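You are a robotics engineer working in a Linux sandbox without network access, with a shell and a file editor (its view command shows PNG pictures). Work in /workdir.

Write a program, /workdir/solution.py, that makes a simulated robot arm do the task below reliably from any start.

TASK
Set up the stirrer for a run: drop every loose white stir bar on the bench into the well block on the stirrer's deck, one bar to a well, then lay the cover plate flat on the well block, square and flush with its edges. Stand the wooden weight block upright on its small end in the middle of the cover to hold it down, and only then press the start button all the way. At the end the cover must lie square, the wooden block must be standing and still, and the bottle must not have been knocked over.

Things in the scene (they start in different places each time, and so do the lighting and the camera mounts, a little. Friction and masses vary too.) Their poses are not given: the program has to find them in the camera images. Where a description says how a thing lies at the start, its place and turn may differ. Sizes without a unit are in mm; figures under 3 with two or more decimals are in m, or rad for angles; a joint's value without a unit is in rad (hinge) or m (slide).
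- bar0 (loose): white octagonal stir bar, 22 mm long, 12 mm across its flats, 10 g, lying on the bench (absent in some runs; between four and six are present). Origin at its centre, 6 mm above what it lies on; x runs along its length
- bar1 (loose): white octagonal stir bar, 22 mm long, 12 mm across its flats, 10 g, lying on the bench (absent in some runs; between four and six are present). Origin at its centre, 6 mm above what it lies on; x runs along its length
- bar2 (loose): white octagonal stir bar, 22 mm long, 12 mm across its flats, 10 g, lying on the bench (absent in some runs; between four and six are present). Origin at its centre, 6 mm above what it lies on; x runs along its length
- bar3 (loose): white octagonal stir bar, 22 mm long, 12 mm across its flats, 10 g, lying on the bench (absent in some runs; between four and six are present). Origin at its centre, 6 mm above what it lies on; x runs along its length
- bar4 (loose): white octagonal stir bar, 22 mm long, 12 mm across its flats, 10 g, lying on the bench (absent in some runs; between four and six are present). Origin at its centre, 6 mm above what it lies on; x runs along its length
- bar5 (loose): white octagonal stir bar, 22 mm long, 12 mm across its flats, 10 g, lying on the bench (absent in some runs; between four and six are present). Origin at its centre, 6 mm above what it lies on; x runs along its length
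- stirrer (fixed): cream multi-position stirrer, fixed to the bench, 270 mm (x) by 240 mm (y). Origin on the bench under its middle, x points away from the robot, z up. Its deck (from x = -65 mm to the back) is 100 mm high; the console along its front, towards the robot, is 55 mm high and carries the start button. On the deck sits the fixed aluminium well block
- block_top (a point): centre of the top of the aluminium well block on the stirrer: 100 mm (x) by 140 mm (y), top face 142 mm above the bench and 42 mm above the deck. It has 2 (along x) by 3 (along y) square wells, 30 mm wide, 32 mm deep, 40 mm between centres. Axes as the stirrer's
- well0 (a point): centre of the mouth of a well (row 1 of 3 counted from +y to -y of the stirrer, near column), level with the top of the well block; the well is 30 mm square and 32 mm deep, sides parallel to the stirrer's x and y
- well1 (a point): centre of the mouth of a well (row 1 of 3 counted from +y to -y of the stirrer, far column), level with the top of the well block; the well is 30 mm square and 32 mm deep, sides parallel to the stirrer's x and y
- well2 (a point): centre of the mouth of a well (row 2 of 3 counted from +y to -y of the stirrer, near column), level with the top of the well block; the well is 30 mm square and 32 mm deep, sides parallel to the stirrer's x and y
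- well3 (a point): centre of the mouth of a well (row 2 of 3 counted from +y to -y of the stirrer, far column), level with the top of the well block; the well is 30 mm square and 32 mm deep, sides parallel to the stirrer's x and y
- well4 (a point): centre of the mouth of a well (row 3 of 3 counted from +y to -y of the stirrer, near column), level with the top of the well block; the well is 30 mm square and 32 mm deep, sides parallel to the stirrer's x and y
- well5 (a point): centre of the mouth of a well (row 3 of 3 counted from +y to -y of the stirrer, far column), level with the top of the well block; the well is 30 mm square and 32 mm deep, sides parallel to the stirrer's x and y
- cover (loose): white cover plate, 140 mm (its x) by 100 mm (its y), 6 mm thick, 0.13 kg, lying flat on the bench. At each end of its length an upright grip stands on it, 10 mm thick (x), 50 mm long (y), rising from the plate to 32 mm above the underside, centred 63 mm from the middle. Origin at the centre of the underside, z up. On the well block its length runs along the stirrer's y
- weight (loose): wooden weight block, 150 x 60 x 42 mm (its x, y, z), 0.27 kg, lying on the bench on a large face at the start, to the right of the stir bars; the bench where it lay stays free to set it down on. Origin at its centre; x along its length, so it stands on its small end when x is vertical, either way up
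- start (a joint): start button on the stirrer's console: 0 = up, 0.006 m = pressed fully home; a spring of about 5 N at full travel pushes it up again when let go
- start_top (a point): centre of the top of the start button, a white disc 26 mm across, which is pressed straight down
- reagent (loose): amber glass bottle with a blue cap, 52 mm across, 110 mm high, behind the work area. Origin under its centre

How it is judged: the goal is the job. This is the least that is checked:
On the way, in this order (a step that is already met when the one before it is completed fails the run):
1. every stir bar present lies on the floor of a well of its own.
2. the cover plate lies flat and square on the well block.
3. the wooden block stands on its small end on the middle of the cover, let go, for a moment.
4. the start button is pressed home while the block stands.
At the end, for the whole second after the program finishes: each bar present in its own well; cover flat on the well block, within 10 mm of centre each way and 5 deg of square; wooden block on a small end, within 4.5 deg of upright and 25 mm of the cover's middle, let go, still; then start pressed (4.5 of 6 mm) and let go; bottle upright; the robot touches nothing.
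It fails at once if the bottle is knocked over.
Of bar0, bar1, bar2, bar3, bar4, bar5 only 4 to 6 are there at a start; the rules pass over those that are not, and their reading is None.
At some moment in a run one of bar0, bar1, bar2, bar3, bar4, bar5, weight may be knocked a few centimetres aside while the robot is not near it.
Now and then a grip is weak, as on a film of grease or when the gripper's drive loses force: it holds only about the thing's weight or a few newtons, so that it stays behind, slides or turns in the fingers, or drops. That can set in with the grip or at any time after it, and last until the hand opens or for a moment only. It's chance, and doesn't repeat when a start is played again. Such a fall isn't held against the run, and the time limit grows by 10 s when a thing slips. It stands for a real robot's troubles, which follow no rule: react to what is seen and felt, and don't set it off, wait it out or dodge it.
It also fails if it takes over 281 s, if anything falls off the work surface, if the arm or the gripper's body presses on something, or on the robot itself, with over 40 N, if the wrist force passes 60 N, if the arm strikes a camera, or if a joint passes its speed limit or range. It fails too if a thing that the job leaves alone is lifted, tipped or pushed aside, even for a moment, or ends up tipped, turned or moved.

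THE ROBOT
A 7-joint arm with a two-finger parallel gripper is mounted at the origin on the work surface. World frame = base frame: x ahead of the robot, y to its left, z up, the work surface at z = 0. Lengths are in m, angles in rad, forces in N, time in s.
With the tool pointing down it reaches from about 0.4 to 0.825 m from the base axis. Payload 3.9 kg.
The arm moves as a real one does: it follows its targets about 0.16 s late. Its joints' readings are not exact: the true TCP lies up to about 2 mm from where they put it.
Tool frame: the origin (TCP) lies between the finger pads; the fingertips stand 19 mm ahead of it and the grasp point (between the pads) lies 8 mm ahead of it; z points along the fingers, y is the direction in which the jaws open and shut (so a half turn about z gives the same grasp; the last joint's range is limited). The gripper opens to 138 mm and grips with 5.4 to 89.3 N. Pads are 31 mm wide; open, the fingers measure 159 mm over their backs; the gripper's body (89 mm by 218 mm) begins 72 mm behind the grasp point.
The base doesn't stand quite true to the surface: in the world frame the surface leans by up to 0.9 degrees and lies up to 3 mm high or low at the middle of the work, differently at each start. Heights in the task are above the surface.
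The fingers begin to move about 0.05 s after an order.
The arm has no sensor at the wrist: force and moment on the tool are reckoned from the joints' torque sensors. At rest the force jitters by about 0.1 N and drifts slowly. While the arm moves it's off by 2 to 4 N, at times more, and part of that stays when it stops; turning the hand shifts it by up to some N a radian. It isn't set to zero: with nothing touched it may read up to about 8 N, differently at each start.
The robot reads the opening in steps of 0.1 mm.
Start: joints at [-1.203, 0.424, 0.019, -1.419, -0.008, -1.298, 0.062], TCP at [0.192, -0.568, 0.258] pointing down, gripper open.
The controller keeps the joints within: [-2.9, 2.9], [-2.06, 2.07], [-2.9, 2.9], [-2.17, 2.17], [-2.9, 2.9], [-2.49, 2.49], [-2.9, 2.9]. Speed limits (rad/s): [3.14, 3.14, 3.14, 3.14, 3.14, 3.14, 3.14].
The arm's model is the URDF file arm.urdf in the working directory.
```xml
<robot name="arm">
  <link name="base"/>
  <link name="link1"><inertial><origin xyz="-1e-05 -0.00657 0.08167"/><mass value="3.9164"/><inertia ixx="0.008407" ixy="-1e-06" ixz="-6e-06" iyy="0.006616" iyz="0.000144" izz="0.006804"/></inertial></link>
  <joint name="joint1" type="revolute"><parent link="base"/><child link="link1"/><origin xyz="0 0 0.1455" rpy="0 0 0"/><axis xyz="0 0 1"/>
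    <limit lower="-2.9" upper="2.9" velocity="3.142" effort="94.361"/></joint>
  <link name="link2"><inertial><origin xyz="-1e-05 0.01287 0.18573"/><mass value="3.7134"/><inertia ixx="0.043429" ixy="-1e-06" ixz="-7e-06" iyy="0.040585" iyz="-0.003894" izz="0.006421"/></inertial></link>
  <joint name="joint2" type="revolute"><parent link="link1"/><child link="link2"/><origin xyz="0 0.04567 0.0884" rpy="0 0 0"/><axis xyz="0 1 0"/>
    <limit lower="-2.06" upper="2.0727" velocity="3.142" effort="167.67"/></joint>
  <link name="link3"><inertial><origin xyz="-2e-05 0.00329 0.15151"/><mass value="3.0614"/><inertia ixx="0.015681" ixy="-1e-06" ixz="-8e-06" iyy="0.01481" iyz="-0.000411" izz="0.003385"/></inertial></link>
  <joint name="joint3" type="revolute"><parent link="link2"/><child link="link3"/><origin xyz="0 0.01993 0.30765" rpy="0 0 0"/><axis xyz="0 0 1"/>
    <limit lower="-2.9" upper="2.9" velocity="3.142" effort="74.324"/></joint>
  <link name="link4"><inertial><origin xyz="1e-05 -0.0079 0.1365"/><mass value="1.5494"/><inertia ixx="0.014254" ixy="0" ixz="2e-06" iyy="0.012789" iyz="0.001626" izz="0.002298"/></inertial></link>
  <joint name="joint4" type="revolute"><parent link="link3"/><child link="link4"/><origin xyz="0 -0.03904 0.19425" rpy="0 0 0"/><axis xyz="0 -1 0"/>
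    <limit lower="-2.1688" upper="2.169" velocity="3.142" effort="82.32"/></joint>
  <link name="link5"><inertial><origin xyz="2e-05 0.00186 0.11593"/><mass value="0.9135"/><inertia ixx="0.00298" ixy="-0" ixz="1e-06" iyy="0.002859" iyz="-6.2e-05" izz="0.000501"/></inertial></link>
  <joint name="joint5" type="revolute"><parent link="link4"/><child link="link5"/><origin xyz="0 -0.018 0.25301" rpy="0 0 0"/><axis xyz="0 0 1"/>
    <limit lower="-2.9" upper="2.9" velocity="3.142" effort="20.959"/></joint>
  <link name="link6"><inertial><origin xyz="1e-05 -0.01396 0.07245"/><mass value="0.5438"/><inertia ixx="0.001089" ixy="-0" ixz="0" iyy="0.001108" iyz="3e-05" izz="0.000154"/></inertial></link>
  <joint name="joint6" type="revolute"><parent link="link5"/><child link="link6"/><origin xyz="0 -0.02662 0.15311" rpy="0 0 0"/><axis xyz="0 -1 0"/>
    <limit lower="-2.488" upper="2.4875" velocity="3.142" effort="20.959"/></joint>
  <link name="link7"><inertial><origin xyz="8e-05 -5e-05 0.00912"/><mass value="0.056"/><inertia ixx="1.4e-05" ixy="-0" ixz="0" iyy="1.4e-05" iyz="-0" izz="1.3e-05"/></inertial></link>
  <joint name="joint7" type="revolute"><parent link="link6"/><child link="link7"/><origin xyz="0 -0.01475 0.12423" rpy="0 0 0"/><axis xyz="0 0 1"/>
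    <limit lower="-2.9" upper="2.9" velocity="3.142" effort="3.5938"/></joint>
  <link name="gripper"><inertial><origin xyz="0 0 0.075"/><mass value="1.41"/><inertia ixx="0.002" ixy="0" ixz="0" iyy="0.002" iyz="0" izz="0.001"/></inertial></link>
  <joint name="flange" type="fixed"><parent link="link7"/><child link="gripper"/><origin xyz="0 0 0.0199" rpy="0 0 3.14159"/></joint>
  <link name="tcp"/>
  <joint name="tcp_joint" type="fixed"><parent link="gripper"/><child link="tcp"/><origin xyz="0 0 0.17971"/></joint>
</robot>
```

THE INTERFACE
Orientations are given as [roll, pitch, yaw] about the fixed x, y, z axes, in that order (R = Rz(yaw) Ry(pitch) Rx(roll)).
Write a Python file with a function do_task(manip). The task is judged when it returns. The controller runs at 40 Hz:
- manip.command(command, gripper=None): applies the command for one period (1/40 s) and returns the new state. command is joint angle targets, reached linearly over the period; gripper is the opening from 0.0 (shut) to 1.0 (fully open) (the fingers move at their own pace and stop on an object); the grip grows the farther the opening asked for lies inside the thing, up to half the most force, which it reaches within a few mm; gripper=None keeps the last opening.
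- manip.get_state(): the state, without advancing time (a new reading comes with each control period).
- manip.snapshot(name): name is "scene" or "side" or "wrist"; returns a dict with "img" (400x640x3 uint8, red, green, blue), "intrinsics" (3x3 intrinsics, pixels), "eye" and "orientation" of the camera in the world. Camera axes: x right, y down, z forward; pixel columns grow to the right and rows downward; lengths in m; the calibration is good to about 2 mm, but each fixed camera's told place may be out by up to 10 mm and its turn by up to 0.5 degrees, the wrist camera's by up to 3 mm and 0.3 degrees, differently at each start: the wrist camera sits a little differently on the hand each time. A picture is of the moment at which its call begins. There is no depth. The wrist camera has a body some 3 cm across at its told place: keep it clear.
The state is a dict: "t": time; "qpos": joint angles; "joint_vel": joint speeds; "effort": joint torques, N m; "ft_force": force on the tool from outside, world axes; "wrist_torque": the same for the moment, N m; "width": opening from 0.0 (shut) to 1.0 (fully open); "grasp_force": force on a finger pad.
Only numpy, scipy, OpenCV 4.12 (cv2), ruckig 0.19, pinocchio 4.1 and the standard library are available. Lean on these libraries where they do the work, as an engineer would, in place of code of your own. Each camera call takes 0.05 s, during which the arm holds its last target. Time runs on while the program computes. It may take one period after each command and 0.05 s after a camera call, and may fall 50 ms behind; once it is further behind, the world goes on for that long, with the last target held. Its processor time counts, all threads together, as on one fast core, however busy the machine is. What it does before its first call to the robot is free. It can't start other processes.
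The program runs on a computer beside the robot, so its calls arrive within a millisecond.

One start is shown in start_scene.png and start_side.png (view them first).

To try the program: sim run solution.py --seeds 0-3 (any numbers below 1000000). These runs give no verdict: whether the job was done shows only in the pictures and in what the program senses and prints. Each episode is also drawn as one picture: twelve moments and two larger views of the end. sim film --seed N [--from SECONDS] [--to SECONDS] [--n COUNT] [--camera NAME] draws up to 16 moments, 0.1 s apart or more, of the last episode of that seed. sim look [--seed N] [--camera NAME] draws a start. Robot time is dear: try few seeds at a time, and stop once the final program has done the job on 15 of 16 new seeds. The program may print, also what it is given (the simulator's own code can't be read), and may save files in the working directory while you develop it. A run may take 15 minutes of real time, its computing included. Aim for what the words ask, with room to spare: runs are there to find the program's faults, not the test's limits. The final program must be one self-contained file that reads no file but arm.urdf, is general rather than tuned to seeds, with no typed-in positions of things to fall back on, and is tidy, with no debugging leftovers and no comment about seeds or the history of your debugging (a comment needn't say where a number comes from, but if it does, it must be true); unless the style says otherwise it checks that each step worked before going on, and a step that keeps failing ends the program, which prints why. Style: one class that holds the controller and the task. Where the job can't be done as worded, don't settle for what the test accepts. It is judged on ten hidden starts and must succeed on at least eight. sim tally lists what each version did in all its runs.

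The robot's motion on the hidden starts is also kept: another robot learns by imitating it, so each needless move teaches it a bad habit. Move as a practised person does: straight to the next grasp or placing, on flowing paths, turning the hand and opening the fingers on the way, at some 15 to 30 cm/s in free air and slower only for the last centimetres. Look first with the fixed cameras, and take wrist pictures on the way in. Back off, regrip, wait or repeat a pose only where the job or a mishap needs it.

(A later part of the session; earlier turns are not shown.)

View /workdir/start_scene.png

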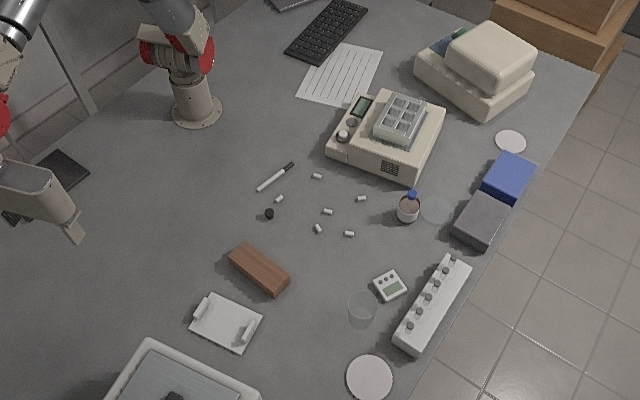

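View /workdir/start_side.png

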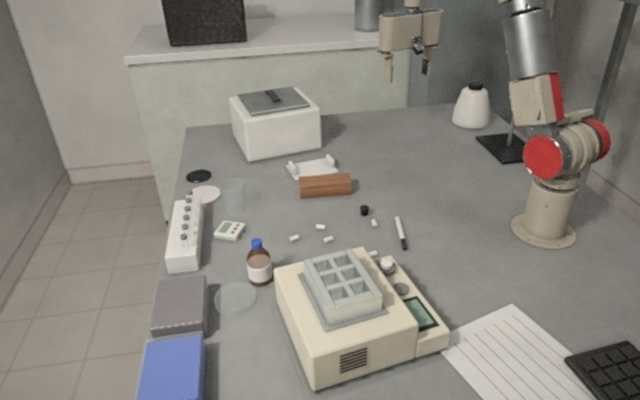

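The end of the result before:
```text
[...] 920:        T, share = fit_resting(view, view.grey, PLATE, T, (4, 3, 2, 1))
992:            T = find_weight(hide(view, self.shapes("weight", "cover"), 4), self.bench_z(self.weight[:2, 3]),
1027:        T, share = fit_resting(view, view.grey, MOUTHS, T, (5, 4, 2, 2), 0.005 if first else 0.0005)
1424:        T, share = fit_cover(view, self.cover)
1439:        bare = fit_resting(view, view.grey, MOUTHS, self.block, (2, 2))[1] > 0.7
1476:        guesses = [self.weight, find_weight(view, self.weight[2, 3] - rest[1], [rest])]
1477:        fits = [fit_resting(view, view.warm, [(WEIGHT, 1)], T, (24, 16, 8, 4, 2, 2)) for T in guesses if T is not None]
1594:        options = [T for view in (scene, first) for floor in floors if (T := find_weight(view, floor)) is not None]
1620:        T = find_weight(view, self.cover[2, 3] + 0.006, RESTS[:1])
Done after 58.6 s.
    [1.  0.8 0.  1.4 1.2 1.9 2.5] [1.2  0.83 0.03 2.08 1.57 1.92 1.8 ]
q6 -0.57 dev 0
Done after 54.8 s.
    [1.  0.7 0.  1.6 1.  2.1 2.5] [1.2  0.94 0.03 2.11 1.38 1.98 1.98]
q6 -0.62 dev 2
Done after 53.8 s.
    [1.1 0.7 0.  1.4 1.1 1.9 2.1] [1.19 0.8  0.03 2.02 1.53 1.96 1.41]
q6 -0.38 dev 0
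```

```bash
cd /workdir && md5sum solution.py && sim run solution.py --seeds 200-203
```

```text
9c0a535b9253f64f6e5330d07da44871  solution.py
seed 200: ran (65.22 s, 0.07 s of it while the program computed)
  peaks (forces smoothed over 0.04 s; joint_speed as a share of its limit): {'wrist_N': 18.0, 'joint_speed': 0.43}
  printed:
    35.3 s, load_bar: the bar is not where it seemed to be
    Done after 63.9 s.
seed 201: ran (65.58 s, 0.05 s of it while the program computed)
  peaks (forces smoothed over 0.04 s; joint_speed as a share of its limit): {'wrist_N': 17.22, 'joint_speed': 0.52}
  printed:
    Done after 64.3 s.
seed 202: ran (51.46 s, 0.08 s of it while the program computed)
  peaks (forces smoothed over 0.04 s; joint_speed as a share of its limit): {'wrist_N': 17.44, 'joint_speed': 0.46}
  printed:
    Done after 50.2 s.
seed 203: ran (63.83 s, 0.05 s of it while the program computed)
  peaks (forces smoothed over 0.04 s; joint_speed as a share of its limit): {'wrist_N': 16.4, 'joint_speed': 0.54}
  printed:
    Done after 62.5 s.
seed 200 drawn, picture: /workdir/pics/film_78_200.png
seed 201 drawn, picture: /workdir/pics/film_78_201.png
seed 202 drawn, picture: /workdir/pics/film_78_202.png
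seed 203 drawn, picture: /workdir/pics/film_78_203.png
4 run
```

View /workdir/pics/film_78_200.png

View /workdir/pics/film_78_201.png

View /workdir/pics/film_78_202.png

View /workdir/pics/film_78_203.png

```bash
cd /workdir && sim film --seed 200 --from 26 --to 41 --n 16 --camera wrist;  sim film --seed 200 --from 26 --to 41 --n 16 --camera scene
```

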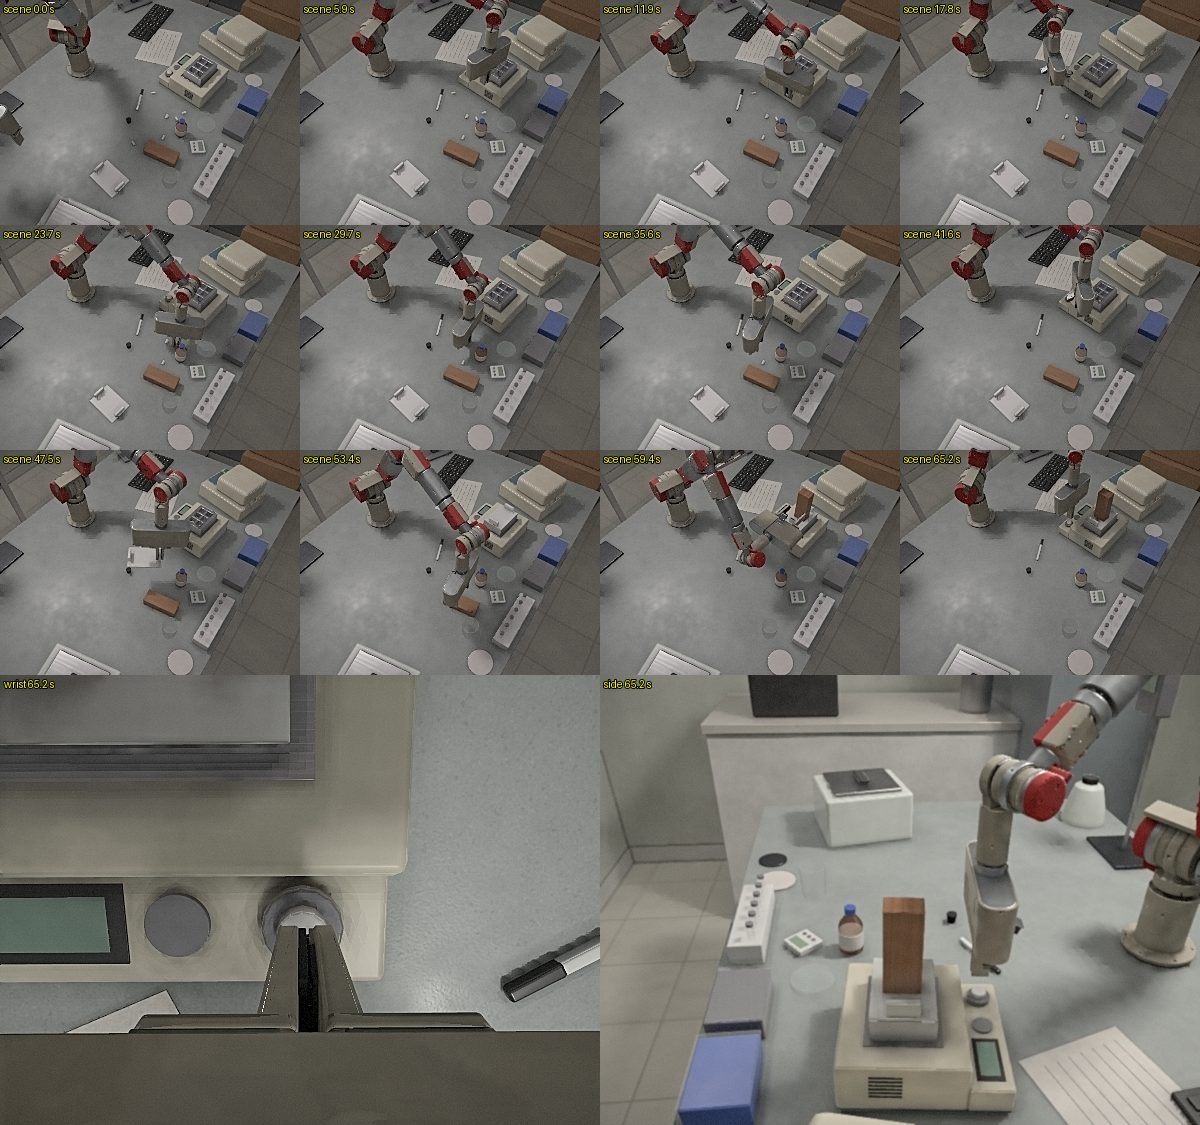

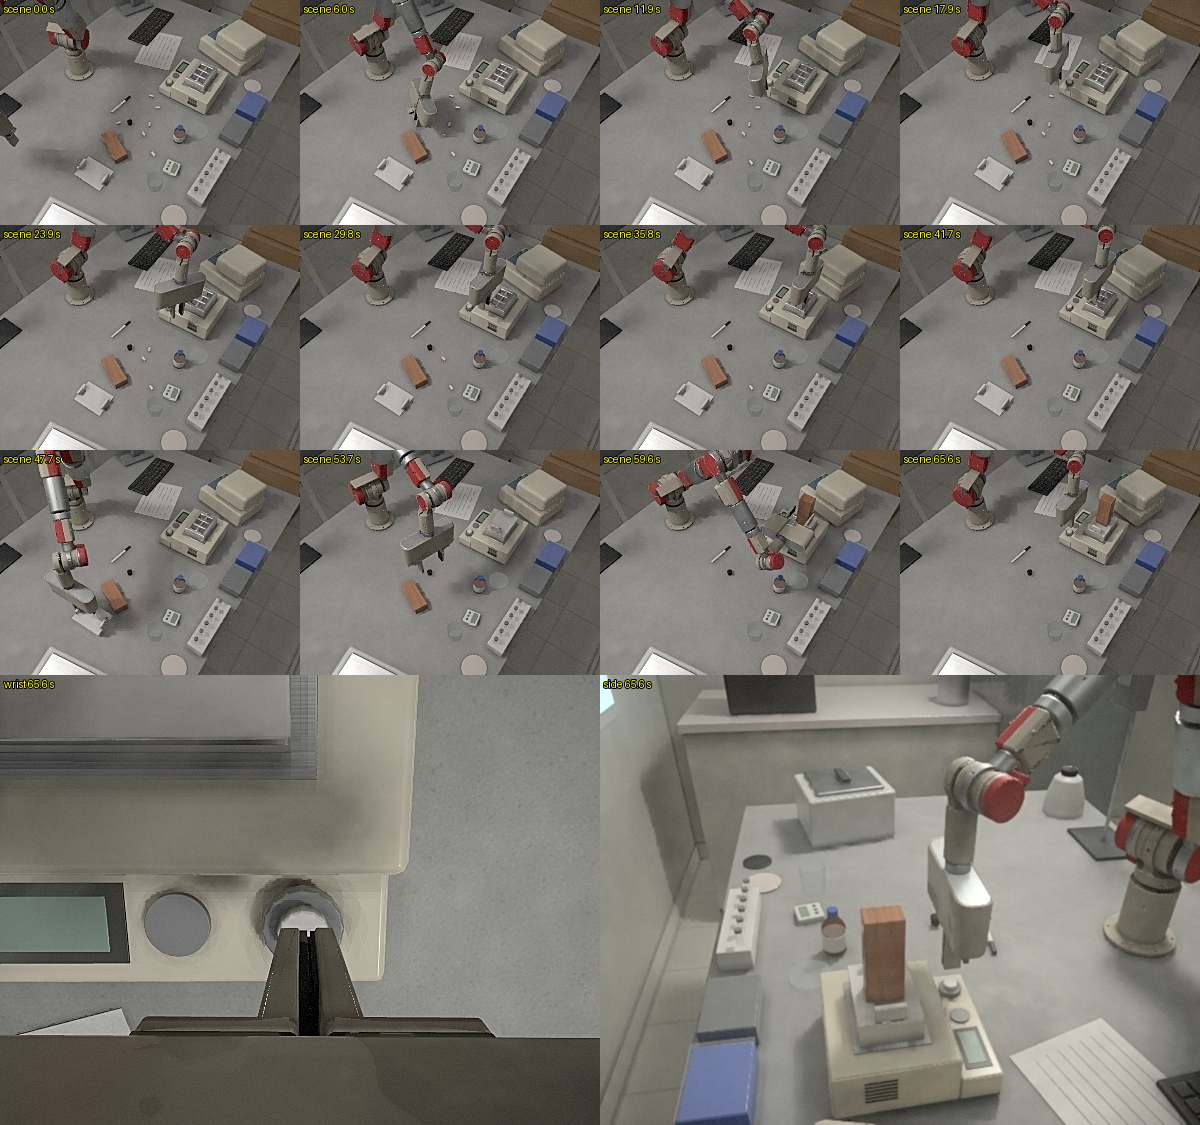

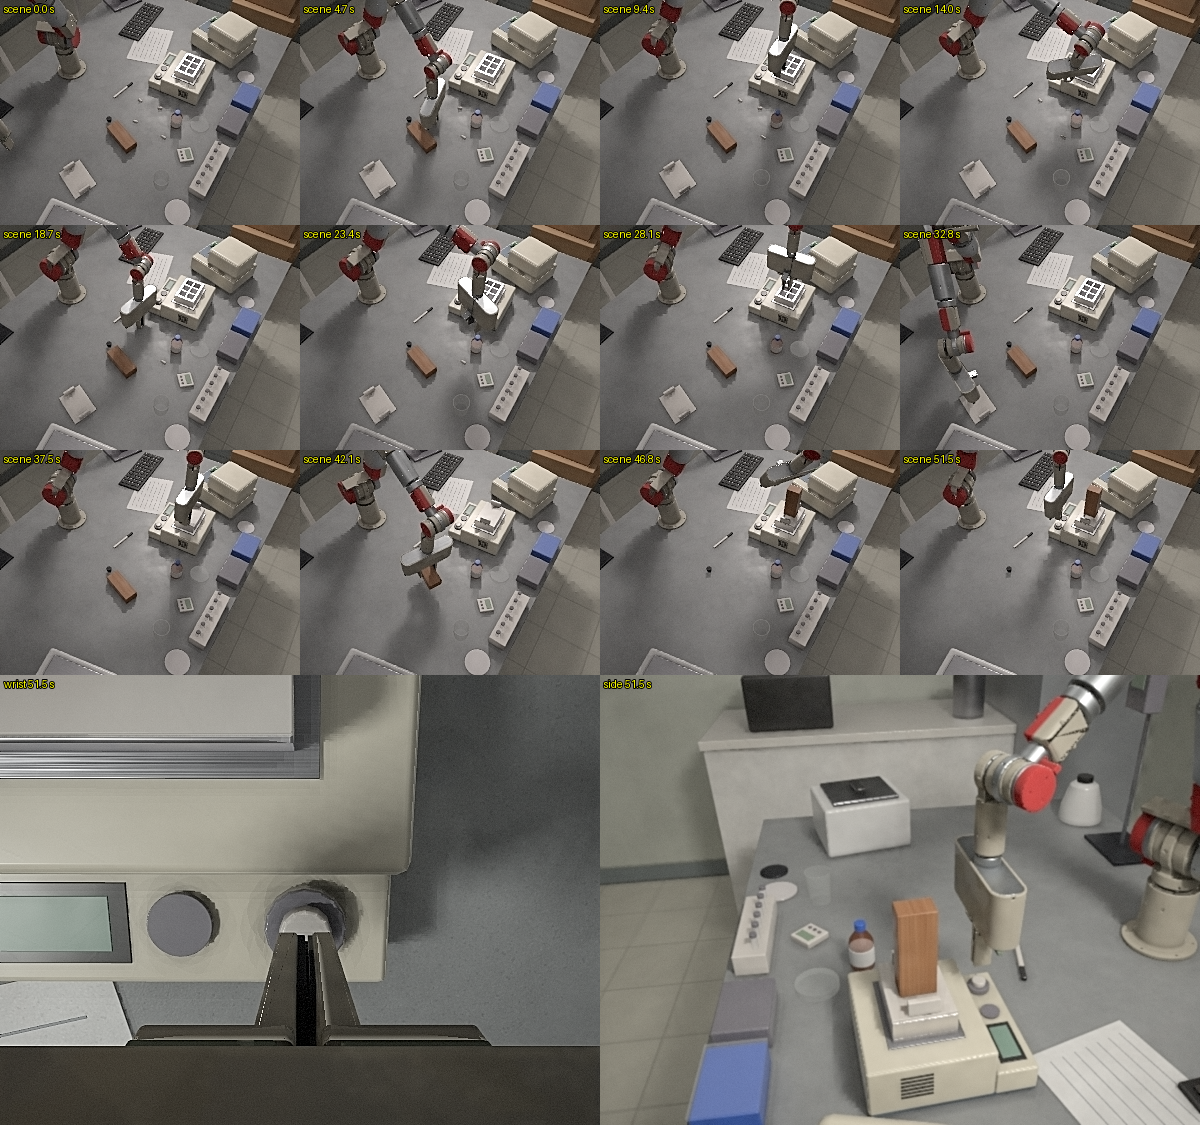

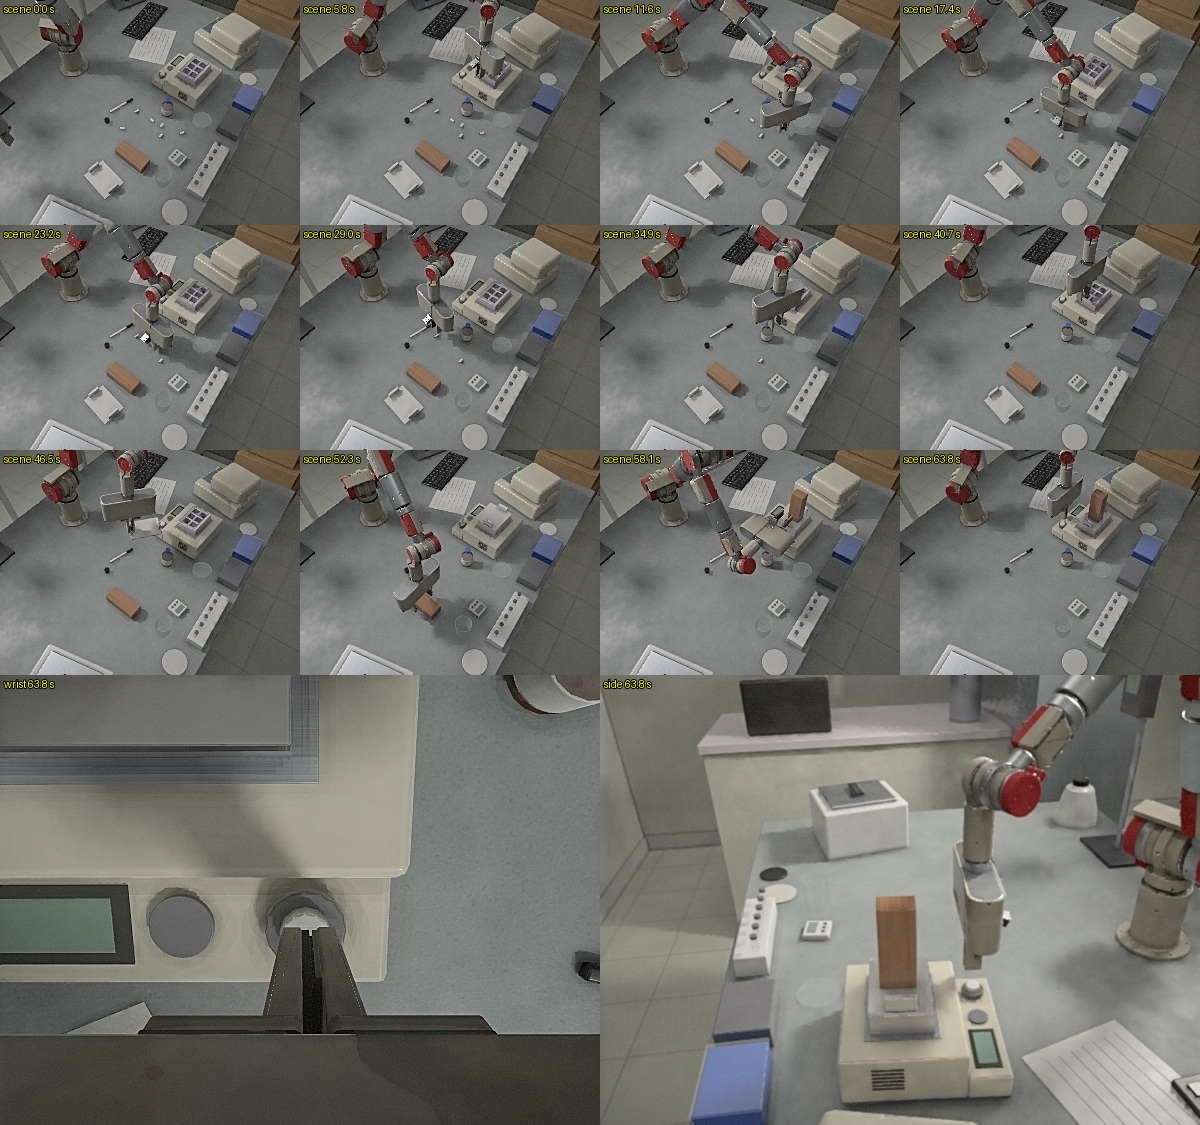

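```text
picture: /workdir/pics/part_12_200.png
picture: /workdir/pics/part_13_200.png
```

View /workdir/pics/part_12_200.png

View /workdir/pics/part_13_200.png

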